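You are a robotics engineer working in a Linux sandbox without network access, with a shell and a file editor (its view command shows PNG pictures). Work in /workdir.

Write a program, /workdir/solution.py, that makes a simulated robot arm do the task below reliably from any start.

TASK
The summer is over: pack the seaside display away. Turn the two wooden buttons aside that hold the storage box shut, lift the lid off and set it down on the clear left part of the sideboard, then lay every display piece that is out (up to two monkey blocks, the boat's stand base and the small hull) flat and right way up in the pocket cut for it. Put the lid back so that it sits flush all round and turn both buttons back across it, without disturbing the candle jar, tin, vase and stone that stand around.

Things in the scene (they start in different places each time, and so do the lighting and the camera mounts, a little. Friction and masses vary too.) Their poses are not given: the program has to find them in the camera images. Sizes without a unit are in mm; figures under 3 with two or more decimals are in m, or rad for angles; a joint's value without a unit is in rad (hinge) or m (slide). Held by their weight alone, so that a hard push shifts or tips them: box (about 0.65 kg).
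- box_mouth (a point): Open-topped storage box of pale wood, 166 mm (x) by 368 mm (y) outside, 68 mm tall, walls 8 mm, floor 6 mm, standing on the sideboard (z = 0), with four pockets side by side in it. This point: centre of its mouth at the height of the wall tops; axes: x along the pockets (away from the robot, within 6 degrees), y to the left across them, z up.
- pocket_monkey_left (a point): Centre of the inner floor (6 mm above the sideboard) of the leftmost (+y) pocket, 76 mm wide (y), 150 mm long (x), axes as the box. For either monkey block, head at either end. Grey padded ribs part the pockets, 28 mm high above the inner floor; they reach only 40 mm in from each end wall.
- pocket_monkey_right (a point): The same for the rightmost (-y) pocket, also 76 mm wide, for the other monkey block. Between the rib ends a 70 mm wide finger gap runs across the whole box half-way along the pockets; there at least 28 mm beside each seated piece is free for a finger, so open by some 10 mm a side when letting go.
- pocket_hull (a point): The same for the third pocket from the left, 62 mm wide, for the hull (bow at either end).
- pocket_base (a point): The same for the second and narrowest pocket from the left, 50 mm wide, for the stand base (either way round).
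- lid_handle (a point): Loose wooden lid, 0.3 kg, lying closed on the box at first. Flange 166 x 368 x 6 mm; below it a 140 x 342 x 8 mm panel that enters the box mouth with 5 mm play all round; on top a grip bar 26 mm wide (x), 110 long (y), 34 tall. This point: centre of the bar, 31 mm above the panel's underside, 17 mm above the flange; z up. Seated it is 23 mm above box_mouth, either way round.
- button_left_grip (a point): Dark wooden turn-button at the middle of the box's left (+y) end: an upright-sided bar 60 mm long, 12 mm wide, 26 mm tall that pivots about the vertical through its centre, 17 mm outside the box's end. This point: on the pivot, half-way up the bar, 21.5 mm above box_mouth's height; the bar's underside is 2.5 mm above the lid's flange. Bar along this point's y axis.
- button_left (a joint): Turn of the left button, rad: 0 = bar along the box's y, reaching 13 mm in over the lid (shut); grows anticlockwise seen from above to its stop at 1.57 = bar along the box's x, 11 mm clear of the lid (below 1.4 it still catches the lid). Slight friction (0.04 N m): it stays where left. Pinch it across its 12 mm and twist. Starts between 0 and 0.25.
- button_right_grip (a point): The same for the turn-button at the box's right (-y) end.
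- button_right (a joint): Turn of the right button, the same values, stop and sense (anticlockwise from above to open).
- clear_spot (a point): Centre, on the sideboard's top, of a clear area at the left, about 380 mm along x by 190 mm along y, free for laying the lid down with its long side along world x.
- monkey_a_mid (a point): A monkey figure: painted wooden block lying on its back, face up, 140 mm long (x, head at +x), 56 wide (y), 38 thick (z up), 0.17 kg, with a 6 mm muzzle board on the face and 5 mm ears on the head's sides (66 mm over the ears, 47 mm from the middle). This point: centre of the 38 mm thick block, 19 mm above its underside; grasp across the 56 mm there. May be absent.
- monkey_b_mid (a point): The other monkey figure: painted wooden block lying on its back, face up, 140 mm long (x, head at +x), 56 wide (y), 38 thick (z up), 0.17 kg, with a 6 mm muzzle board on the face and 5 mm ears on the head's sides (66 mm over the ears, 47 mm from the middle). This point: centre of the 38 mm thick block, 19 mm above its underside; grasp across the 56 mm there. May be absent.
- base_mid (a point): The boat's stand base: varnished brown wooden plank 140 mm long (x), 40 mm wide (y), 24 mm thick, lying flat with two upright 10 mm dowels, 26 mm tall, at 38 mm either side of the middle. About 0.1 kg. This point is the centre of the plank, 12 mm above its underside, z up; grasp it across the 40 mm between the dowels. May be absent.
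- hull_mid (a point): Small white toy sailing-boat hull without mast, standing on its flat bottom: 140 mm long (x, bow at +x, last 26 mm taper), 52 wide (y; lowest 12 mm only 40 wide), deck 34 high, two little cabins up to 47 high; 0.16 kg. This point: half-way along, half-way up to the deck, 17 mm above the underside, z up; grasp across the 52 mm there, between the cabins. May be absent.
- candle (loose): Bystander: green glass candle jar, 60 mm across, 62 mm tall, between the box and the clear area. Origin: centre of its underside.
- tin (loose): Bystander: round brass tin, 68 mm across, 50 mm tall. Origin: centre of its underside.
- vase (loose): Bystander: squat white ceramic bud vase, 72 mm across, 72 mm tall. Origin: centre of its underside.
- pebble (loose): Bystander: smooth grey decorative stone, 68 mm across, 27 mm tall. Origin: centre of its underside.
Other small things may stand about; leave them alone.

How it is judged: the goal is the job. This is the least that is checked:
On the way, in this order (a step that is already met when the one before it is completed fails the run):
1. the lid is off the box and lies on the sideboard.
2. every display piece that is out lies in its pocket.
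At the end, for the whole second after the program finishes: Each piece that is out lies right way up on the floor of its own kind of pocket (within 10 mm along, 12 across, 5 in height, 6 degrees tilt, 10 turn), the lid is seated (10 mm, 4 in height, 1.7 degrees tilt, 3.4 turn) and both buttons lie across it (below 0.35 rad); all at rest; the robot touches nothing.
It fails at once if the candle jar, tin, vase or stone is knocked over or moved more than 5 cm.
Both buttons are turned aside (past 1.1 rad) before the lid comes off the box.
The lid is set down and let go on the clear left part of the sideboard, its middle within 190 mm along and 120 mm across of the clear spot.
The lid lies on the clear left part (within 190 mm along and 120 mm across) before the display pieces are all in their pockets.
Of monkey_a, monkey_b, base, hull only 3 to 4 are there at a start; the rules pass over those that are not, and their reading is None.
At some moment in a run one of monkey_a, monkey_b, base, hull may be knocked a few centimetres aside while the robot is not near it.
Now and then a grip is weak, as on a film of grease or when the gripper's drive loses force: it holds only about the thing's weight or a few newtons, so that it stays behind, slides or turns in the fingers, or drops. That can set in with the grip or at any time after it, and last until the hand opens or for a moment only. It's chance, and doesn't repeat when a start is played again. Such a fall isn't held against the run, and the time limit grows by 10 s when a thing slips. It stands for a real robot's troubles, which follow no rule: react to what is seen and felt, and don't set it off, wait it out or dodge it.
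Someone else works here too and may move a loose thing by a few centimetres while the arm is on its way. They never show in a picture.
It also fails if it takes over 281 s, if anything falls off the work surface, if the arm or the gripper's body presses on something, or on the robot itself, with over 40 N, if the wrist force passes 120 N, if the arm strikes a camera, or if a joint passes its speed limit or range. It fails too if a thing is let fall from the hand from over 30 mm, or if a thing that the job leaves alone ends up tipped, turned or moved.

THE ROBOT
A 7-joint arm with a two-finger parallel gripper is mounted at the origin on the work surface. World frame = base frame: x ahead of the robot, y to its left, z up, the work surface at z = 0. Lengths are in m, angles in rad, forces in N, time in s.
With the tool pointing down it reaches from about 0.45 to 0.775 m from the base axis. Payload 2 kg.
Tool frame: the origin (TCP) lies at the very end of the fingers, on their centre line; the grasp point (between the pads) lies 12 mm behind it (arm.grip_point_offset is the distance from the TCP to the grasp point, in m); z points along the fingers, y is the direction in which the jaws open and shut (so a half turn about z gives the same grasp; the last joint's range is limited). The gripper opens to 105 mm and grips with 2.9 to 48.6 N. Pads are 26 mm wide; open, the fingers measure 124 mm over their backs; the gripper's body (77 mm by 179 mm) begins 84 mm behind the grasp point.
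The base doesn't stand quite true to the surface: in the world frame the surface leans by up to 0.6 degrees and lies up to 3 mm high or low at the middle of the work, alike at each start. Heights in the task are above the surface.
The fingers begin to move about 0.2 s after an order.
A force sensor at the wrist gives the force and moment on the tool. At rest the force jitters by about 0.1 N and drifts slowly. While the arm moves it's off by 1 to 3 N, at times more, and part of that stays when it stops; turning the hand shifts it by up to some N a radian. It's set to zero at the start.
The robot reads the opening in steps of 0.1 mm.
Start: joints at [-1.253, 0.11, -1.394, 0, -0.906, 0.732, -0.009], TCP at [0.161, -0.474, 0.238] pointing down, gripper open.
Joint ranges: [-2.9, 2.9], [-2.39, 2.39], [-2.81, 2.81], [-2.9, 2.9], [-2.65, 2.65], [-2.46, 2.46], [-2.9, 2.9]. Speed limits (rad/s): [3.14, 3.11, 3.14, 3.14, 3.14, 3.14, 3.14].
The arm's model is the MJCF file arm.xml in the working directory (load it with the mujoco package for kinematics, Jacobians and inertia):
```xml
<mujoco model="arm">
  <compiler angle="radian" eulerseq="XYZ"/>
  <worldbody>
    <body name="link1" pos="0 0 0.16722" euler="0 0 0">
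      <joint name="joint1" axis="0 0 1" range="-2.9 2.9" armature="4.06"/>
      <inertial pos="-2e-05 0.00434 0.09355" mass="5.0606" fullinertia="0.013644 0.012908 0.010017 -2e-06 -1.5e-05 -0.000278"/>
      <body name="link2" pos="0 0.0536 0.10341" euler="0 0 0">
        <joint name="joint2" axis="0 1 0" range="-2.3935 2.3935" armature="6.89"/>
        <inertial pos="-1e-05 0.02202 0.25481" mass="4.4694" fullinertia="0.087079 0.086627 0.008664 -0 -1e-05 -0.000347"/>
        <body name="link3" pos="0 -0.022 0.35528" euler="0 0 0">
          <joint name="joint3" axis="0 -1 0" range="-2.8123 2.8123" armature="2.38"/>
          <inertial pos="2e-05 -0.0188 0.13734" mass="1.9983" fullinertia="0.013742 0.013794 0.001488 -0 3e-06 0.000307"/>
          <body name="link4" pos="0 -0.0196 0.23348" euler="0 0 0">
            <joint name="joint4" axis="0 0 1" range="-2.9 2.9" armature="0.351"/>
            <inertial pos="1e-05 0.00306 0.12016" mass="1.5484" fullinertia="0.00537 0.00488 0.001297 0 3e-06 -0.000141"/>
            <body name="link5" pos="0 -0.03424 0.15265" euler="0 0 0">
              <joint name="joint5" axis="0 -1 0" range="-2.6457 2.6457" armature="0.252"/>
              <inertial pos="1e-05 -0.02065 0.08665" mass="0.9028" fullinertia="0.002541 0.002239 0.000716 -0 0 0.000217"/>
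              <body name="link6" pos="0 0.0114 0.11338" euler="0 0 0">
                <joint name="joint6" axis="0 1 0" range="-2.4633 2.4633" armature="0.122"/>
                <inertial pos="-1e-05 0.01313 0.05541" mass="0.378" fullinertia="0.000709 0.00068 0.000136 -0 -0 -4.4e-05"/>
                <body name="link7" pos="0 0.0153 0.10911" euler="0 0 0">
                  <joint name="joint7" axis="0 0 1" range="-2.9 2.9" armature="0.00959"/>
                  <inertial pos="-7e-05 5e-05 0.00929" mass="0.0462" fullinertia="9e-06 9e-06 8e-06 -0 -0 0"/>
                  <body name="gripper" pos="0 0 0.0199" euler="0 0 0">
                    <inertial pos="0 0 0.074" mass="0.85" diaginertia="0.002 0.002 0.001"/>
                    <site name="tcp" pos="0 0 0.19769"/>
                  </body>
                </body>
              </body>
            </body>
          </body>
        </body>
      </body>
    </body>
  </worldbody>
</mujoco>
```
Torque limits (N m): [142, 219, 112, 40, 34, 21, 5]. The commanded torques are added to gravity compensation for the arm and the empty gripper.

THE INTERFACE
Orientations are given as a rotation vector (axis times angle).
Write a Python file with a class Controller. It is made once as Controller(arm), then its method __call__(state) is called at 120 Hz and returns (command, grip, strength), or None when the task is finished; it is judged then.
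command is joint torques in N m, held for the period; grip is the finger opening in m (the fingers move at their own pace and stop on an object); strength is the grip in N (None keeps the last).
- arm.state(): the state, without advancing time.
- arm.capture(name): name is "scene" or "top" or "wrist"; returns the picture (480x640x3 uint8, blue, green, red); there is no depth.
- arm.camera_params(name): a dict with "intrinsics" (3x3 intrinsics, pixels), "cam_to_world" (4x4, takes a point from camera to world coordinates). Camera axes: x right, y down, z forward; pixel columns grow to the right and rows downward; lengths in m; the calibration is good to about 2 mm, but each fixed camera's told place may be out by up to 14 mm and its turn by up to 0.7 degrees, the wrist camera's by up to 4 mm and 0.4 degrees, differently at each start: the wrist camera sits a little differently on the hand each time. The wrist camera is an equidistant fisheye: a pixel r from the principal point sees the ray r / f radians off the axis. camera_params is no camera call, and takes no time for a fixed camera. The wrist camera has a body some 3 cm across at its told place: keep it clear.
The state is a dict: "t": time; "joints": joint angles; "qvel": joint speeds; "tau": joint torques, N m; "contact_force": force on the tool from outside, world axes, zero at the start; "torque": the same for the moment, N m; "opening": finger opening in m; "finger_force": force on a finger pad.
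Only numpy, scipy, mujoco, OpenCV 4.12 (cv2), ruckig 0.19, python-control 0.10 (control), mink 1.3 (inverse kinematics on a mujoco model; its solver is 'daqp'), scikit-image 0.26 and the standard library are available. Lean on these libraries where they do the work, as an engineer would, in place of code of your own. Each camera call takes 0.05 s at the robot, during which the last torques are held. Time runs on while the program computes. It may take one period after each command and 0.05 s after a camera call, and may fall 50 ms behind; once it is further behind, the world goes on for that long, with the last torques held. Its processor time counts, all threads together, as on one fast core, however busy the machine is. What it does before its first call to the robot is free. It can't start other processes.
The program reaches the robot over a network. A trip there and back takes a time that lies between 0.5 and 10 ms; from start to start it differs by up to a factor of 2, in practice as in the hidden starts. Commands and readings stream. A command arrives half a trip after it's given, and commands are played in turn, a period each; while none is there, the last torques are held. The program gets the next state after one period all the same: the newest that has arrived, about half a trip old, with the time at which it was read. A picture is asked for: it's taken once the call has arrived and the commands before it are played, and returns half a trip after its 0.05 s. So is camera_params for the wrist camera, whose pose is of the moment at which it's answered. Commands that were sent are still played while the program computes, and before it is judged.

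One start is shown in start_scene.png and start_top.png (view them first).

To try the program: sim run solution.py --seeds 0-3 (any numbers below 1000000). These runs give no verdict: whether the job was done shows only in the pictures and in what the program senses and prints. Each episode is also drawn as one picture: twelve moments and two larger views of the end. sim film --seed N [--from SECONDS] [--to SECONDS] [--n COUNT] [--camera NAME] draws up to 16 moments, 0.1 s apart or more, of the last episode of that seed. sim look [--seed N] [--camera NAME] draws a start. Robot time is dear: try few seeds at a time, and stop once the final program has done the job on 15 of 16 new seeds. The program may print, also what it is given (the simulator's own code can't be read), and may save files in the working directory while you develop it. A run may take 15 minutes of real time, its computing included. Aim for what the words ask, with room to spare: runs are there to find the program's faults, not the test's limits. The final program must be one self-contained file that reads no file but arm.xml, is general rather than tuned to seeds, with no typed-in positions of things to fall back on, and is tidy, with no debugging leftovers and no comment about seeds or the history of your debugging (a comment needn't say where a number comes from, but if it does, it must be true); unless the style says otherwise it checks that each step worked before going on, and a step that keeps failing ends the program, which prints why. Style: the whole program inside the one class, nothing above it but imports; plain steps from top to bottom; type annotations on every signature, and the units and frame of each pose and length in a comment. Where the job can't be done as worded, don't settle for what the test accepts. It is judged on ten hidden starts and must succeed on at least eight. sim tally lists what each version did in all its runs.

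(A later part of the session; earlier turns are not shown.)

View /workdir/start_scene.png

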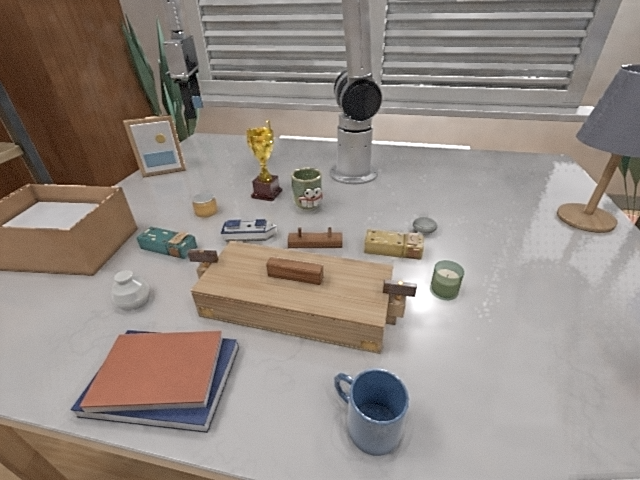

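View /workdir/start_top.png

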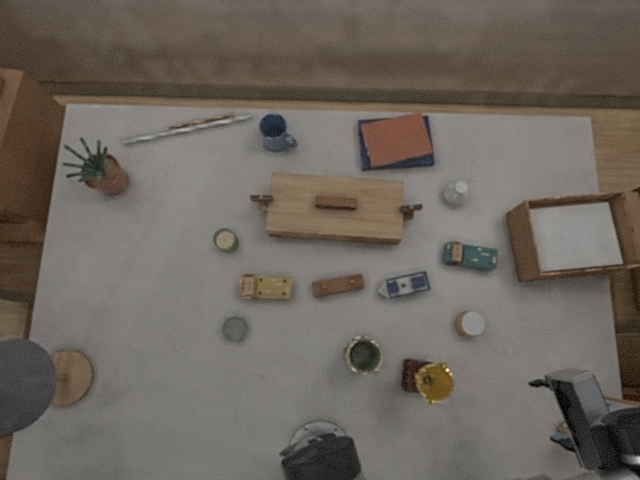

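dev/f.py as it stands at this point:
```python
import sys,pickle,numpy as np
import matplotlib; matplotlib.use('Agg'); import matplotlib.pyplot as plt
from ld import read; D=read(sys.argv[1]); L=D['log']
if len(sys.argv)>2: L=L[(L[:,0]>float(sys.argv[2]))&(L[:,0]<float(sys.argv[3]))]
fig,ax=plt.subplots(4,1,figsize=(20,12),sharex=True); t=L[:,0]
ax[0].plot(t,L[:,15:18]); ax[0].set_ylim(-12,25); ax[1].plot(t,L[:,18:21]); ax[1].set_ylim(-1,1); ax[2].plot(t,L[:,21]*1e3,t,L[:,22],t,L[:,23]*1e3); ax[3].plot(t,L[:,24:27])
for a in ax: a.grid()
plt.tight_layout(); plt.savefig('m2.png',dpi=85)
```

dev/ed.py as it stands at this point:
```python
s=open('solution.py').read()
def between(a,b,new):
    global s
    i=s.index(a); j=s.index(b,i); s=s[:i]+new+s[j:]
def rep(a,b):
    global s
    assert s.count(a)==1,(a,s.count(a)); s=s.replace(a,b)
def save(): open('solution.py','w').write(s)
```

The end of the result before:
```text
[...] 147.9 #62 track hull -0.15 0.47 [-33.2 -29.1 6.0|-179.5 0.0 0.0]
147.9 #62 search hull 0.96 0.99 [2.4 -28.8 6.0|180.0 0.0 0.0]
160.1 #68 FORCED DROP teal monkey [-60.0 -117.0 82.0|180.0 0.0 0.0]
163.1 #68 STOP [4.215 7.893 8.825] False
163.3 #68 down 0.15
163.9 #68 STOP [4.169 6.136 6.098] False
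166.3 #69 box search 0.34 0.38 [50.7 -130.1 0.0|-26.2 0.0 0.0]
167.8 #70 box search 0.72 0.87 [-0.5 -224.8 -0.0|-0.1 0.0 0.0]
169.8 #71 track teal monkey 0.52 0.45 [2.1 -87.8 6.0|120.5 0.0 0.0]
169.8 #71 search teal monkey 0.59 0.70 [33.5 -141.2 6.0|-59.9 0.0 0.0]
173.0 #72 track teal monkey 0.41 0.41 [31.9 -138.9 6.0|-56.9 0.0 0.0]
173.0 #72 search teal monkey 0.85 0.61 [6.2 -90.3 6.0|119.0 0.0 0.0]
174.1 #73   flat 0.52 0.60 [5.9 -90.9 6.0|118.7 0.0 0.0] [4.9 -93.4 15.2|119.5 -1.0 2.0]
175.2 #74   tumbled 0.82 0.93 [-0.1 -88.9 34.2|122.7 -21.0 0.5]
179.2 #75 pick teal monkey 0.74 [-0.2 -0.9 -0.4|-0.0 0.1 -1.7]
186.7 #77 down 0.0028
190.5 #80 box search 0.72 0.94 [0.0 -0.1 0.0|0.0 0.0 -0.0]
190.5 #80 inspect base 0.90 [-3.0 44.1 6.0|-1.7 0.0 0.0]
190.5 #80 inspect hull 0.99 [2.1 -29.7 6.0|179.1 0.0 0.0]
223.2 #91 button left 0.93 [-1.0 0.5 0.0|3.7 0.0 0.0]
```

```bash
cd /workdir; sim film --seed 7 --from 160 --to 165.5 --n 12 --camera scene; python dev/f.py 623_979 158 167
```

View /workdir/pics/film_25_7.png

View /workdir/m2.png

```text
picture: /workdir/pics/part_2_7.png
```

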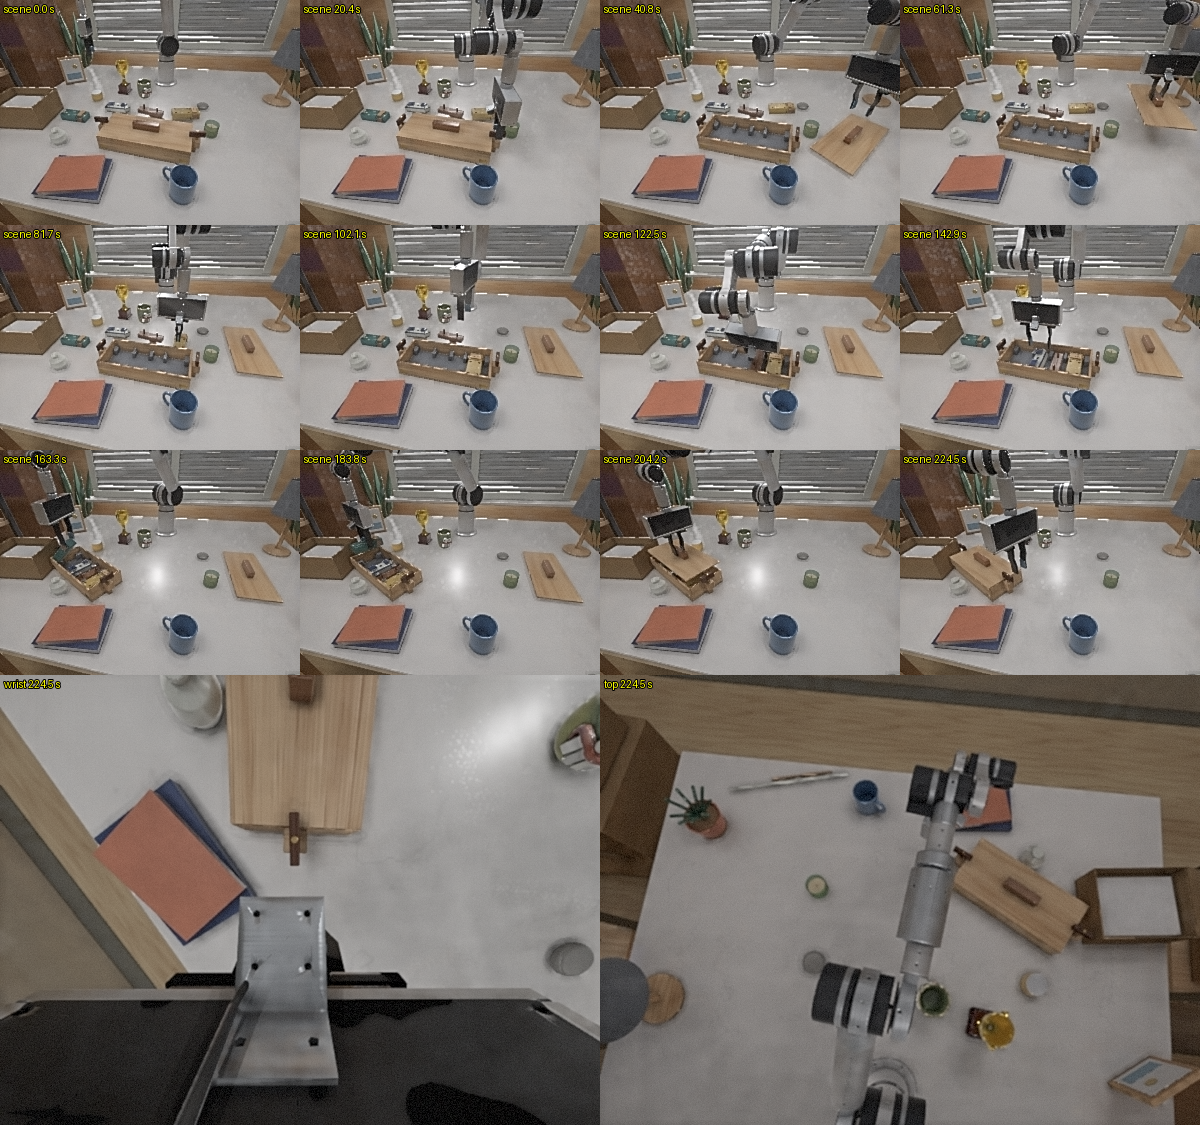

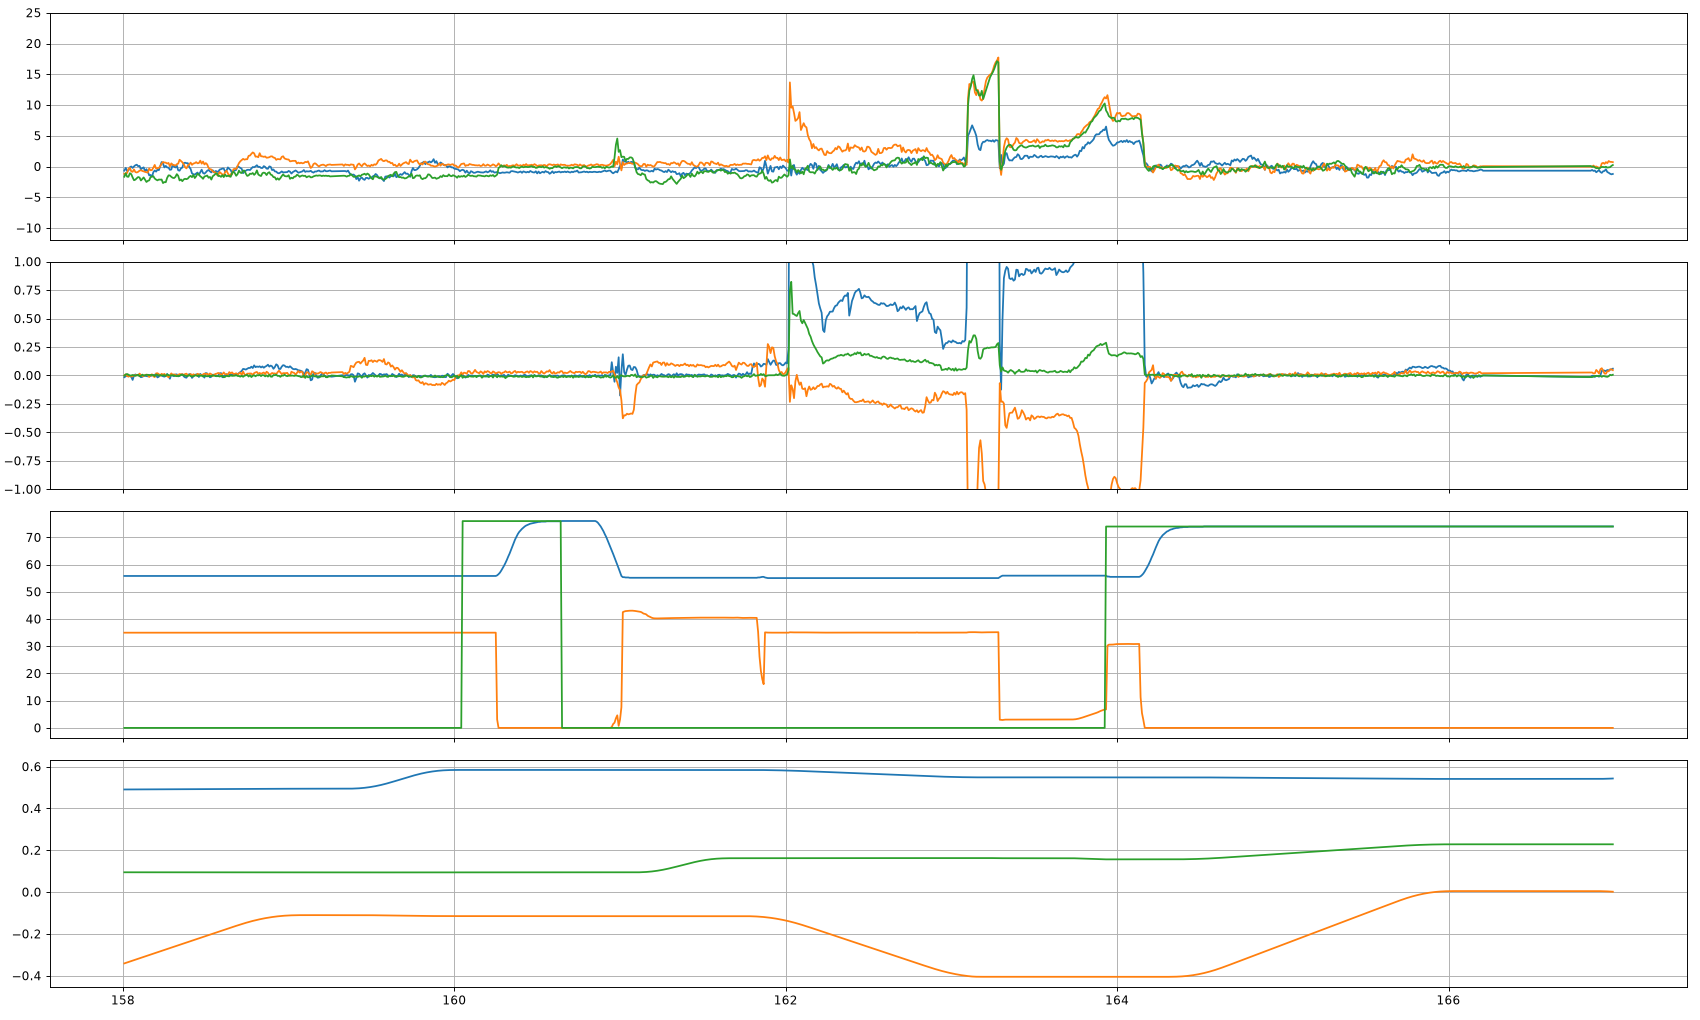

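```bash
cd /workdir; mv data/r_* data/old/ ; cat > dev/t12.py <<'E'
import sys,glob,numpy as np,pickle
from scipy.signal import lfilter
for g in sorted(glob.glob('data/old/r_*.pkl')):
    L=[]
    with open(g,'rb') as f:
        try:
            while True:
                k,o=pickle.load(f)
                if k=='log': L.append(o)
        except Exception: pass
    L=np.vstack(L); F=lfilter([.4],[1,-.6],L[:,15:21],axis=0); mv=np.r_[0,np.abs(np.diff(L[:,24:28],axis=0)).max(1)]>1e-7
    st=np.flatnonzero(mv[1:]&~mv[:-1])+1; en=np.flatnonzero(~mv[1:]&mv[:-1])+1; R={0:[],1:[]}
    for a,b in zip(st,en):
        if np.ptp(L[a:b,24:26],axis=0).max()>.03:
            d=F[a:b]-F[a-1]; R[int(L[a,22]>1)].append((np.hypot(d[:,0],d[:,1]).max(),np.hypot(d[:,3],d[:,4]).max(),d[:,2].max()))
    print(g[11:18],*[np.sort(np.array(R[k]),0)[-2:].T.round(2).tolist() for k in (1,0)])
E
python dev/t12.py
```

```text
034_136 [[2.95, 3.35], [0.16, 0.16], [1.13, 1.26]] [[3.15, 3.71], [0.27, 0.29], [1.46, 1.65]]
052_968 [[2.76, 2.87], [0.19, 0.2], [1.14, 1.35]] [[2.63, 2.64], [0.3, 0.31], [1.47, 1.47]]
623_979 [[2.98, 16.99], [0.38, 3.78], [1.63, 15.16]] [[2.27, 2.28], [0.33, 0.38], [1.66, 1.69]]
675_116 [[3.08, 3.18], [0.21, 0.23], [1.04, 1.53]] [[3.31, 3.4], [0.25, 0.31], [1.44, 1.93]]
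702_973 [[2.13, 2.58], [0.17, 0.17], [1.04, 1.04]] [[2.47, 2.57], [0.28, 0.29], [1.39, 1.61]]
816_208 [[2.69, 2.72], [0.17, 0.26], [1.29, 1.32]] [[2.38, 2.65], [0.35, 0.37], [1.42, 1.7]]
860_247 [[2.23, 2.43], [0.18, 0.22], [1.06, 1.3]] [[2.09, 2.38], [0.3, 0.31], [1.32, 1.32]]
981_084 [[1.89, 1.97], [0.18, 0.18], [1.21, 1.26]] [[2.19, 2.26], [0.27, 0.3], [1.41, 1.43]]
```

```bash
cd /workdir; cp solution.py dev/src.py; sed -i "s/'solution.py'/'dev\/src.py'/g" dev/ed.py; cat dev/src.py
```

```text
import itertools
from collections.abc import Generator
from types import SimpleNamespace
from typing import Any

import cv2
import mink
import mujoco
import numpy as np
import ruckig
from scipy.optimize import least_squares
from scipy.spatial.transform import Rotation


class Controller:
    """Packs the seaside display away; `job` lists the steps.

    Lengths are in m, angles in rad, forces in N and times in s unless a comment says otherwise.
    A pose is a 4x4 matrix that takes points from a thing's own frame to the frame named.
      world:  the robot's base frame.
      box:    origin at the centre of its underside, x along the pockets, y to the left, z up.
      thing:  (lid, piece, button) origin at the centre of its underside, x along it, z up.
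      hand:   origin at the TCP, x towards the wrist camera, y along the jaws, z up the fingers.
      camera: x right, y down, z forward.
    Steps that take time are generators: each `yield` lets one control period pass.
    """

    PERIOD = 1 / 120
    HAND_IN_TOOL = np.diag([-1.0, 1.0, -1.0, 1.0])  # pose of the hand frame in the tool frame
    DRY_FRICTION = np.array([8.0, 11.8, 6.4, 2.0, 1.6, 1.17, 0.245])  # N m, per joint
    VISCOUS_FRICTION = np.array([7.5, 10.0, 6.5, 1.0, 0.7, 0.6, 0.225])  # N m s/rad, per joint
    TORQUE_LIMIT = np.array([142.0, 219.0, 112.0, 40.0, 34.0, 21.0, 5.0])  # N m, per joint
    BRACKET_LIP = np.array([0.0, -0.001, 0.054, 1.0])  # m, told wrist camera frame; hides the rows below it
    TRAVEL_HEIGHT = 0.14  # m above the sideboard: the empty TCP clears the lid's bar and the buttons
    POCKETS = {"left": 0.117, "base": 0.040, "hull": -0.034, "right": -0.117}  # m, box frame: centres' y
    BUTTONS = {"left": 0.201, "right": -0.201}  # m, box frame: pivots' y
    BUTTON_OPEN, BUTTON_SHUT = 1.53, 0.05  # rad, each a little short of the end of its travel

    # How far a pose may be off before an edge fit: x, y, z in m and three turns in rad, thing frame.
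    FREE = (0.01, 0.01, 0.008, 0.08, 0.08, 0.08)
    FLAT = (0.01, 0.01, 0.0, 0.0, 0.0, 0.05)

    # Bounds on hue (degrees) and least saturation of each paint, with the sideboard as white.
    PAINTS = {"wood": (15, 43, 0.16), "brown": (14, 29, 0.25), "yellow": (36.5, 60, 0.26),
              "teal": (140, 203, 0.12), "blue": (205, 260, 0.16)}
    COLOURS = (*PAINTS, "dark", "white")

    # ------------------------------------------------------------------ the job

    def job(self) -> Generator[None, None, None]:
        """The whole task, step by step."""
        top = yield from self.capture("top")
        yield from self.calibrate(top)
        self.lid.home = self.find_clear_spot(top)
        pieces = self.find_pieces(top)

        for side in ("right", "left"):
            yield from self.turn_button(side, self.BUTTON_OPEN)
        yield from self.transfer(self.lid, "sideboard")

        waiting = list(pieces)
        for _ in range(3):
            while waiting:
                piece = waiting.pop(self.next_piece(waiting))
                yield from self.transfer(piece, piece.pocket)
            waiting = yield from self.inspect_box(pieces)
            if not waiting:
                break
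        else:
            raise RuntimeError("the pieces do not stay in their pockets")

        yield from self.transfer(self.lid, "box")
        for side in ("right", "left"):
            yield from self.turn_button(side, self.BUTTON_SHUT)

    def calibrate(self, top: SimpleNamespace) -> Generator[None, None, None]:
        """Find the closed box, and on it the true poses of the wrist camera and the top camera."""
        seen, score, _ = self.search(self.closed_box, [top])  # box in the world, by the top camera
        if score < 0.3:
            raise RuntimeError("the box is not to be seen")
        self.box.pose = seen = self.alike(seen, np.eye(4))

        yield from self.move(self.pose(z=0.06) @ self.hand_goal())
        views = []
        for x, y, z, tilt, yaw in ((-0.09, 0, 0.26, 0, 0), (0, -0.06, 0.25, 0.3, np.pi / 2),
                                   (-0.06, 0.10, 0.15, 0, 0), (0, 0.06, 0.25, -0.3, -np.pi / 2)):
            # The TCP (m, box frame), the hand's tilt about the box's x and its turn about z (rad).
            yield from self.move(self.box.pose @ self.pose(x, y, z, rx=tilt) @ self.pose(rz=yaw))
            views.append((yield from self.capture()))
            if len(views) == 1:
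                self.box.pose = self.alike(self.search(self.closed_box, views, seen)[0], seen)
        self.box.pose, quality, self.mount_error = self.fit(
            self.closed_box, views, self.box.pose, (0.01, 0.01, 0.004, 0.004, 0.004, 0.03),
            mount_spread=(0.002, 0.002, 0.002, 0.004, 0.004, 0.004), reach=10)
        self.note("calibration", score, quality, self.mount_error, self.box.pose, seen)
        if quality < 0.5:
            raise RuntimeError("the wrist camera could not be calibrated on the box")
        self.lid.pose = self.target(self.lid, "box")
        top.pose = self.raised(self.box.pose, 0.0) @ np.linalg.inv(seen) @ top.pose

    def find_pieces(self, top: SimpleNamespace) -> list[SimpleNamespace]:
        """The pieces that are out, each with its rough pose and the pocket it goes in."""
        pieces = []
        for piece in self.pieces:
            pose, score, quality = self.search(piece, [top])
            self.note(piece.name, score, quality, pose)
            if score > 0.2 and score + quality > 1.05:
                piece.pose = piece.home = self.raised(pose, 0.0)
                pieces.append(piece)
        if len(pieces) < 3:
            raise RuntimeError("fewer than three display pieces are to be seen")
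        monkeys = [piece for piece in pieces if "monkey" in piece.name]
        across = [self.in_box(monkey.pose)[1, 3] for monkey in monkeys]  # m, box frame: y
        parting = np.mean(across) if len(monkeys) == 2 else 0.0  # m, box frame: y
        for monkey, y in zip(monkeys, across):
            monkey.pocket = "left" if y > parting else "right"
        return pieces

    def next_piece(self, waiting: list[SimpleNamespace]) -> int:
        """Index of the piece whose way to its pocket passes over the fewest others."""
        across = np.array([self.in_box(piece.pose)[1, 3] for piece in waiting])  # m, box frame: y
        lanes = np.array([self.POCKETS[piece.pocket] for piece in waiting])  # m, box frame: y
        way = np.abs(across - lanes)
        passed = np.abs(across - (across + lanes)[:, None] / 2) < way[:, None] / 2 + 0.09
        return int(np.argmin(passed.sum(1) + way))

    def turn_button(self, side: str, wanted: float) -> Generator[None, None, None]:
        """Pinch a button and twist it until the camera sees it at the wanted turn (rad)."""
        turn = self.BUTTON_SHUT if wanted == self.BUTTON_OPEN else self.BUTTON_OPEN  # rad, last known
        for tries_left in range(5, -1, -1):
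            mount = self.pose(y=self.BUTTONS[side], z=0.0765, rz=-np.pi / 2)  # the button at turn 0, box frame
            yield from self.travel(self.box.pose @ mount @ self.pose(rz=turn) @ self.pose(x=-0.085, z=0.085))
            view = yield from self.capture()
            self.follow_box(self.closed_box, [view])
            pivot = self.box.pose @ mount  # world
            starts = np.array([pivot @ self.pose(rz=angle) for angle in np.linspace(0, 1.6, 17)])
            likely = np.argsort(-self.agreement(self.button, [view], starts))[:3]
            fits = [self.fit(self.button, [view], start, (0.002, 0.002, *self.FLAT[2:]), reach=5) for start in starts[likely]]
            bar, quality, _ = fits[np.argmax([quality for _, quality, _ in fits])]
            self.note("button", side, quality, np.linalg.inv(pivot) @ bar)
            if quality < 0.55:
                yield from self.locate_box(self.closed_box)
                continue
            turn = self.yaw(np.linalg.inv(pivot) @ bar)
            if abs(turn - wanted) < 0.08:
                return
            if not tries_left:
                break
            pinch = bar @ self.pose(z=0.008)  # hand in the world
            self.grip, self.strength = 0.034, 25.0
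            yield from self.move(pinch @ self.pose(z=0.035), press=6.0)
            if (yield from self.move(pinch, speed=0.06, press=5.0)) and (yield from self.close(0.012)):
                yield from self.move(pinch @ self.pose(rz=wanted - turn))
                yield from self.settle()
                turn = wanted
            yield from self.open(0.030)
        raise RuntimeError(f"the {side} button will not turn")

    def transfer(self, thing: SimpleNamespace, place: str) -> Generator[None, None, None]:
        """Bring a thing to a place ("sideboard", "box" or a pocket) and see that it lies there."""
        must_handle = place == "sideboard"  # the lid is to be set down there, not just to end up there
        for attempt in range(8):
            views = yield from self.locate(thing)
            if not must_handle and self.lies_at(thing, place):
                return
            if attempt < 7 and (yield from self.pick(thing, views, attempt)):
                if (yield from self.deliver(thing, place)):
                    must_handle = False
        raise RuntimeError(f"the {thing.name} could not be brought to its place")

    def inspect_box(self, pieces: list[SimpleNamespace]) -> Generator[None, None, list[SimpleNamespace]]:
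        """Look into the box; returns the pieces that do not lie in their pockets."""
        view = yield from self.locate_box(self.box)
        astray = []
        for piece in pieces:
            start = self.alike(self.target(piece, piece.pocket), piece.pose)  # world
            piece.pose, quality, _ = self.fit(piece, [view], start, self.FLAT, reach=5)
            self.note("inspect", piece.name, quality, self.in_box(piece.pose))
            if quality < 0.45 or not self.lies_at(piece, piece.pocket):
                astray.append(piece)
        return astray

    # ------------------------------------------------------------------ handling one thing

    def locate(self, thing: SimpleNamespace) -> Generator[None, None, list[SimpleNamespace]]:
        """Update a thing's pose from two pictures taken above its last known one; returns those pictures."""
        for attempt in range(5):
            lookout = self.lookout(thing)  # hand in the world
            yield from self.travel(lookout)
            views = [(yield from self.capture())]
            pose, quality, _ = self.fit(thing, views, self.levelled(thing, thing.pose), self.FLAT)
            score = self.agreement(thing, views, pose[None])[0]
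            self.note("track", thing.name, score, quality, self.in_box(pose))
            if quality < 0.75 or score < 0.3:
                pose, score, quality = self.search(thing, views, thing.pose)
                self.note("search", thing.name, score, quality, self.in_box(pose))
            if score < 0.25:
                yield from self.travel(lookout @ self.pose(x=-0.02, z=0.13))
                pose, score, quality = self.search(thing, [(yield from self.capture())], thing.pose, tumbled=True)
                self.note("wide", thing.name, score, quality, self.in_box(pose))
                if score > 0.2:
                    thing.pose = self.levelled(thing, pose)
                continue
            if attempt < 3 and not self.in_sight(thing, views[0], pose):
                thing.pose = pose
                continue

            inward = np.sign((np.linalg.inv(lookout) @ self.box.pose)[1, 3])
            yield from self.travel(lookout @ self.pose(y=0.09 * inward))
            views.append((yield from self.capture()))
            if thing is not self.lid and self.over_box(pose) and not self.follow_box(self.box, views):
                yield from self.locate_box(self.box)
            flat, flat_quality, _ = self.fit(thing, views, self.levelled(thing, pose), self.FLAT, reach=3)
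            pose, quality, _ = self.fit(thing, views, flat, self.FREE, reach=5)
            self.note("  flat", flat_quality, quality, self.in_box(flat), self.in_box(pose))
            thing.pose, thing.flat = flat, True
            if flat_quality > 0.65 and (self.rests_flat(thing, pose) or flat_quality > quality - 0.03):
                return views

            # It seems to lie askew: look from the other side too and let it take any pose.
            yield from self.travel(lookout @ self.pose(y=-0.07 * inward, z=0.04))
            views.append((yield from self.capture()))
            pose, score, quality = self.search(thing, views, pose, tumbled=True)
            self.note("  tumbled", score, quality, self.in_box(pose))
            if score > 0.3 and quality > 0.55:
                thing.flat = self.rests_flat(thing, pose)
                thing.pose = self.levelled(thing, pose) if thing.flat else pose
                return views
        raise RuntimeError(f"the {thing.name} is not to be found")

    def locate_box(self, shape: SimpleNamespace) -> Generator[None, None, SimpleNamespace]:
        """Update the pose of the box (open or closed shape) from a picture above it; returns the picture."""
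        for _ in range(3):
            yield from self.travel(self.box.pose @ self.pose(x=-0.11, z=0.23))
            view = yield from self.capture()
            pose, score, quality = self.search(shape, [view], self.box.pose)
            self.note("box search", score, quality, self.in_box(pose))
            if score > 0.3:
                self.box.pose = self.alike(pose, self.box.pose)
            if score > 0.5 and quality > 0.6:
                return view
        raise RuntimeError("the box is not to be found")

    def follow_box(self, shape: SimpleNamespace, views: list[SimpleNamespace]) -> bool:
        """Update the pose of the box (open or closed shape) from pictures; False if it is not where it was."""
        pose, quality, _ = self.fit(shape, views, self.box.pose, self.FLAT)
        score = self.agreement(shape, views, pose[None], unseen=1.0)[0]
        self.note("  box", quality, score, self.in_box(pose))
        if quality > 0.55 and score > 0.55:
            self.box.pose = pose
        return quality > 0.55 and score > 0.55

    def pick(self, thing: SimpleNamespace, views: list[SimpleNamespace], attempt: int) -> Generator[None, None, bool]:
        """Grasp a located thing across its middle, after a last look that it is still there."""
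        if self.in_box(thing.pose)[2, 2] < 0.5:
            raise RuntimeError(f"the {thing.name} has fallen over")
        self.grip, self.strength = thing.width + (0.012 if thing.flat and thing is not self.lid else 0.024), 35.0
        yield from self.travel(self.grasp(thing) @ self.pose(z=0.065))
        view = yield from self.capture()
        pose, _, _ = self.fit(thing, views + [view], thing.pose, self.FLAT if thing.flat else self.FREE, reach=5)
        quality = self.edges_found(thing, [view], pose)
        self.note("pick", thing.name, quality, np.linalg.inv(thing.pose) @ pose)
< truncated lines 263-726 >
... tuple[float, float] = (0.0, 0.0),
              rests: tuple[float, ...] = (0.0,)) -> SimpleNamespace:
        """A thing made of coloured blocks (x from, to, y from, to, z from, to in mm in its frame, colour).

        `width` (m) is what the jaws close on; `grip_at` is the TCP's x and z (m, thing frame) when they do.
        """
        bounds = np.array([block[:6] for block in blocks]).reshape(-1, 3, 2) / 1000  # m, thing frame
        colours = [self.COLOURS.index(block[6]) if block[6] else None for block in blocks]
        axes, edges, samples = np.eye(3), [], []
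        low, high = bounds[:, :, 0].min(0), bounds[:, :, 1].max(0)
        pitch = np.sqrt(np.prod((high - low)[:2]) / 70)  # m between colour samples
        for index, a in itertools.product(range(len(blocks)), range(3)):
            block, b, c = bounds[index], (a + 1) % 3, (a + 2) % 3
            size = block[:, 1] - block[:, 0]
            for side_b, side_c in itertools.product((0, 1), repeat=2):
                for position in np.arange(block[a, 0] + 0.003, block[a, 1] - 0.002, 0.004) if size[a] > 0.011 else ():
                    edges.append([position * axes[a] + block[b, side_b] * axes[b] + block[c, side_c] * axes[c], axes[a],
                                  (2 * side_b - 1) * size[c] * axes[b], (2 * side_c - 1) * size[b] * axes[c]])
            counts = np.maximum(np.rint(size / pitch), 1).astype(int)
            for side, i, j in itertools.product((0, 1), range(counts[b]), range(counts[c])):
                normal = (2 * side - 1) * axes[a]
                point = (block[a, side] * axes[a] + (block[b, 0] + (i + 0.5) * size[b] / counts[b]) * axes[b]
                         + (block[c, 0] + (j + 0.5) * size[c] / counts[c]) * axes[c])
                probes = (point + np.arange(0.0002, 0.02, 0.001)[:, None] * normal)[:, None]  # m, thing frame
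                covered = ((probes > bounds[:, :, 0]) & (probes < bounds[:, :, 1])).all(2).any()
                if colours[index] is not None and not covered:
                    samples.append([*point, *normal, size[b] * size[c] / counts[b] / counts[c], colours[index]])
        for (a, b), side in itertools.product(((0, 1), (1, 0)), (-1, 1)):  # the surround: a ring 9 mm outside its top
            for position in np.arange(low[b] + pitch / 2, high[b], pitch):
                point = np.append((low + high)[:2] / 2, bounds[0, 2, 1])
                point[a], point[b] = point[a] + side * ((high - low)[a] / 2 + 0.009), position
                samples.append([*point, *(side * axes[a]), 0.0, colours[0]])
        samples = np.array(samples, np.float32)
        return SimpleNamespace(name=name, blocks=bounds, edges=np.array(edges), points=samples[:, :3],
                               normals=samples[:, 3:6], weights=samples[:, 6], colours=samples[:, 7].astype(int),
                               height=high[2], width=width, grip_at=grip_at, rests=rests, pocket=name,
                               top=bounds[0, 2, 1], pose=None, flat=True, home=None, in_hand=None)

    # ------------------------------------------------------------------ poses

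    @staticmethod
    def poses(steps: np.ndarray) -> np.ndarray:
        """Poses from rows of a shift (m) and a rotation vector (rad)."""
        poses = np.tile(np.eye(4), (len(steps), 1, 1))
        poses[:, :3, :3], poses[:, :3, 3] = Rotation.from_rotvec(steps[:, 3:]).as_matrix(), steps[:, :3]
        return poses

    def pose(self, x: float = 0, y: float = 0, z: float = 0, rx: float = 0, ry: float = 0, rz: float = 0) -> np.ndarray:
        """One pose from a shift (m) and a rotation vector (rad)."""
        return self.poses(np.array([[x, y, z, rx, ry, rz]], float))[0]

    @staticmethod
    def yaw(pose: np.ndarray) -> float:
        """Turn (rad) of a pose about z, its tilt left aside."""
        return float(np.arctan2(pose[1, 0] - pose[0, 1], pose[0, 0] + pose[1, 1]))

    @staticmethod
    def distance(first: np.ndarray, second: np.ndarray) -> float:
        """Distance (m) between the origins of two poses in one frame."""
        return float(np.linalg.norm(first[:3, 3] - second[:3, 3]))

    def alike(self, pose: np.ndarray, other: np.ndarray) -> np.ndarray:
        """The pose, or the same turned end for end, whichever points more like the other (same frame)."""
        return pose if pose[:3, 0] @ other[:3, 0] > 0 else pose @ self.pose(rz=np.pi)

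    # ------------------------------------------------------------------ motion

    def hand(self) -> np.ndarray:
        """Measured pose of the hand in the world."""
        self.data.qpos[:] = self.state["joints"]
        mujoco.mj_kinematics(self.robot, self.data)
        tool = np.eye(4)
        tool[:3, :3], tool[:3, 3] = self.data.site_xmat[0].reshape(3, 3), self.data.site_xpos[0]
        return tool @ self.HAND_IN_TOOL

    def hand_goal(self) -> np.ndarray:
        """Commanded pose of the hand in the world."""
        x, y, z, yaw, tilt_x, tilt_y = self.path.current_position
        return self.pose(x, y, z, tilt_x, tilt_y) @ self.pose(rz=yaw)

    def coordinates(self, hand: np.ndarray) -> list[float]:
        """A hand pose as x, y, z (m, world), yaw within a half turn of its bearing, and tilts about x and y (rad)."""
        bearing = np.arctan2(hand[1, 3], hand[0, 3])
        yaw = bearing + (self.yaw(hand) - bearing + np.pi) % (2 * np.pi) - np.pi
        tilt = Rotation.from_matrix((hand @ self.pose(rz=-yaw))[:3, :3]).as_rotvec()
        wrist = hand[:3, 3] + 0.327 * hand[:3, 2] - (0, 0, 0.271)  # m, world axes: from the shoulder to the sixth joint
        excess = max(np.hypot(*wrist[:2]) - np.sqrt(0.79 ** 2 - wrist[2] ** 2), 0.0)  # m beyond an easy reach
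        radius = max(np.hypot(*hand[:2, 3]) - excess, 0.3)  # m
        return [radius * np.cos(bearing), radius * np.sin(bearing), hand[2, 3], yaw, *tilt[:2]]

    def wait(self, duration: float) -> Generator[None, None, None]:
        """Let some time (s) pass."""
        for _ in range(round(duration / self.PERIOD)):
            yield

    def settle(self) -> Generator[None, None, None]:
        """Wait until the arm has come to rest."""
        yield from self.wait(0.12)
        for _ in range(60):
            if np.abs(self.state["qvel"]).max() < 0.01:
                return
            yield

    def move(self, hand: np.ndarray, speed: float = 0.3, press: float = 20.0) -> Generator[None, None, bool]:
        """Move the hand straight to a pose (world) at a speed (m/s).

        Stops short and returns False if it is pushed up by more than `press` (N).
        """
        self.path.control_interface = ruckig.ControlInterface.Position
        self.path.target_position = self.coordinates(hand)
        self.path.max_velocity = [speed] * 3 + [1.4, 0.6, 0.6]
        self.path.max_acceleration = [1.0] * 3 + [4.0, 2.0, 2.0]
        self.path.max_jerk = [8.0] * 3 + [30.0, 15.0, 15.0]
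        start, arrived, was_holding = self.force.copy(), True, self.holding()
        while self.planner.update(self.path, self.step) == ruckig.Result.Working:
            self.step.pass_to_input(self.path)
            yield
            push = self.force - start  # N, world
            lost = was_holding and not self.holding()
            if arrived and (push[2] > press or np.linalg.norm(push) > max(press, 10.0) or lost):
                self.note("STOP", push, lost)
                arrived, self.path.control_interface = False, ruckig.ControlInterface.Velocity
                self.path.max_acceleration = [3.0] * 3 + [10.0, 5.0, 5.0]
                self.path.max_jerk = [200.0] * 6
        self.step.pass_to_input(self.path)
        return arrived

    def carry(self, pose: np.ndarray, speed: float = 0.3, press: float = 8.0) -> Generator[None, None, bool]:
        """Move the held thing straight to a pose (world); False if it is stopped or lost."""
        return (yield from self.move(pose @ np.linalg.inv(self.held.in_hand), speed, press))

    def travel(self, hand: np.ndarray) -> Generator[None, None, None]:
        """Take the empty hand to a pose (world), passing over whatever stands in between."""
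        here = self.hand_goal()
        if self.height(here) < self.TRAVEL_HEIGHT - 0.005:
            yield from self.move(here @ self.pose(z=self.TRAVEL_HEIGHT - self.height(here)))
        above = hand @ self.pose(z=max(self.TRAVEL_HEIGHT - self.height(hand), 0.0))
        if not (yield from self.move(above)):
            raise RuntimeError("the hand ran into something")
        yield from self.move(hand, press=6.0)

    def close(self, width: float) -> Generator[None, None, bool]:
        """Close the fingers; True if they stop on something about `width` (m) wide."""
        yield from self.settle()
        self.grip = 0.0
        yield from self.wait(0.35)
        for _ in range(15):
            before = self.state["opening"]
            yield from self.wait(0.1)
            if abs(self.state["opening"] - before) < 0.0002:
                break
        self.note("closed", self.state["opening"], self.state["finger_force"])
        return abs(self.state["opening"] - width) < 0.004

    def open(self, width: float) -> Generator[None, None, None]:
        """Open the fingers to a width (m)."""
        self.grip = width
        for _ in range(120):
            yield
            if self.state["opening"] > width - 0.003:
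                return

    def servo(self) -> np.ndarray:
        """Joint torques (N m) that follow the commanded hand pose."""
        self.tool_task.set_target(mink.SE3.from_matrix(self.hand_goal() @ self.HAND_IN_TOOL))
        before, speed_before = self.joints.q.copy(), self.joint_speed
        self.joint_speed = mink.solve_ik(self.joints, [self.tool_task, self.posture_task], self.PERIOD, "daqp",
                                         limits=self.joint_limits)
        self.joints.integrate_inplace(self.joint_speed, self.PERIOD)
        if self.resting:
            return np.zeros(7)
        error = before - speed_before * self.PERIOD - self.state["joints"]  # rad; the reading is a little old
        self.data.qpos[:], self.data.qvel[:] = self.state["joints"], self.joint_speed
        mujoco.mj_forward(self.robot, self.data)
        spring, damper = np.zeros(7), np.zeros(7)
        mujoco.mj_mulM(self.robot, self.data, spring, 24.0 ** 2 * error)
        mujoco.mj_mulM(self.robot, self.data, damper, (self.joint_speed - speed_before) / self.PERIOD
                       + 36.0 * (speed_before - self.state["qvel"]))
        spring[6] += 5.0 * error[6]
        self.integral = np.clip(self.integral + 3.0 * self.PERIOD * spring, -self.DRY_FRICTION, self.DRY_FRICTION)
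        sliding = np.tanh((self.joint_speed + 12.0 * error) / (0.006 * np.array([1, 1, 1, 2, 2, 2, 3])))
        friction = 0.9 * self.DRY_FRICTION * sliding + self.VISCOUS_FRICTION * self.joint_speed
        torque = spring + damper + self.integral + friction + self.data.qfrc_bias
        return np.clip(torque, -self.TORQUE_LIMIT, self.TORQUE_LIMIT)

    # ------------------------------------------------------------------ interface

    def __init__(self, arm: Any) -> None:
        # Blocks are in mm, each in its thing's frame; rounded tops are drawn a little low.
        self.lid = self.model("lid", [(-184, 184, -83, 83, 8, 14, "wood"), (-55, 55, -13, 13, 14, 46, "wood")],
                              0.026, (0.0, 0.022), rests=(0.0, 0.060))
        self.closed_box = self.model("box", [(-83, 83, -184, 184, 0, 74, "wood"), (-13, 13, -55, 55, 74, 106, "wood")])
        walls = [(-83, -75, -184, 184, 0, 68, "wood"), (75, 83, -184, 184, 0, 68, "wood"),
                 (-75, 75, -184, -176, 0, 68, "wood"), (-75, 75, 176, 184, 0, 68, "wood")]
        ribs = [(x, x + 40, *across, 0, 34, None) for x in (-75, 35)
                for across in ((155, 176), (65, 79), (-3, 15), (-79, -65), (-176, -155))]
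        self.box = self.model("box", [*walls, *ribs, (-75, 75, -176, 176, 0, 7, None)])
        self.box.pose = np.eye(4)  # until the box is found, its frame stands in for the sideboard's plane
        self.button = self.model("button", [(-30, 30, -6, 6, 0, 25, "dark")])
        floors = (0.0, 0.006)  # m above the sideboard: itself and the box's floor
        self.pieces = [self.model(f"{paint} monkey", [(-69.3, 69.7, -27.8, 27.8, 4, 35, paint), (30.4, 55.2, -23.3, 23.3, 35, 43, "wood")],
                                  0.056, (0.001, 0.013), floors) for paint in ("teal", "yellow")]
        self.pieces.append(self.model("base", [
            (-70, 70, -20, 20, 0, 24, "brown"), (-43, -33, -5, 5, 24, 50, "brown"), (33, 43, -5, 5, 24, 50, "brown")],
            0.040, (0.0, 0.005), floors))
        self.pieces.append(self.model("hull", [
            (-70, 44, -26, 26, 31, 34, "blue"), (-65.5, 40, -22, 22, 34, 34.4, "white"), (-70, 44, -25, 25, 12, 31, "white"),
            (-58, -22, -15, 15, 45, 47, "blue"), (17, 43, -15, 15, 42, 44, "blue")], 0.052, (-0.005, 0.012), floors))
        self.random = np.random.default_rng(0)
        self.mount_error = None  # pose of the true wrist camera in the told one's frame
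        self.white = {}  # the sideboard's colour (blue, green, red) in each camera
        self.held = None

        self.robot = mujoco.MjModel.from_xml_path("arm.xml")
        self.robot.opt.gravity[:] = 0  # the robot compensates for gravity itself
        self.data = mujoco.MjData(self.robot)
        self.joints = mink.Configuration(self.robot)
        self.tool_task = mink.FrameTask("tcp", "site", position_cost=1.0, orientation_cost=0.5)
        self.posture_task = mink.PostureTask(self.robot, 1e-3 * np.array([0, 1, 1, 5, 1, 1, 0]))
        self.joint_limits = [mink.ConfigurationLimit(self.robot, min_distance_from_limits=0.05),
                             mink.VelocityLimit(self.robot, {f"joint{number}": 2.2 for number in range(1, 8)})]
        self.planner, self.path, self.step = ruckig.Ruckig(6, self.PERIOD), ruckig.InputParameter(6), ruckig.OutputParameter(6)
        self.path.synchronization = ruckig.Synchronization.Phase

        self.arm, self.state = arm, arm.state()
        self.joints.update(self.state["joints"])
        self.posture_task.set_target(self.state["joints"])
        self.path.current_position = self.coordinates(self.hand())
        self.joint_speed, self.integral, self.force = np.zeros(7), np.zeros(7), np.zeros(3)
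        self.grip, self.strength, self.resting = 0.1, 25.0, False
        self.steps = self.job()

    def __call__(self, state: dict[str, Any]) -> tuple[np.ndarray, float, float] | None:
        self.state = state
        self.force += 0.4 * (state["contact_force"] - self.force)  # N, world, smoothed
        try:
            next(self.steps)
        except StopIteration:
            print(f"done at {state['t']:.0f} s")
            return None
        except RuntimeError as trouble:
            print(f"gave up at {state['t']:.0f} s: {trouble}")
            return None
        return self.servo(), self.grip, self.strength
```

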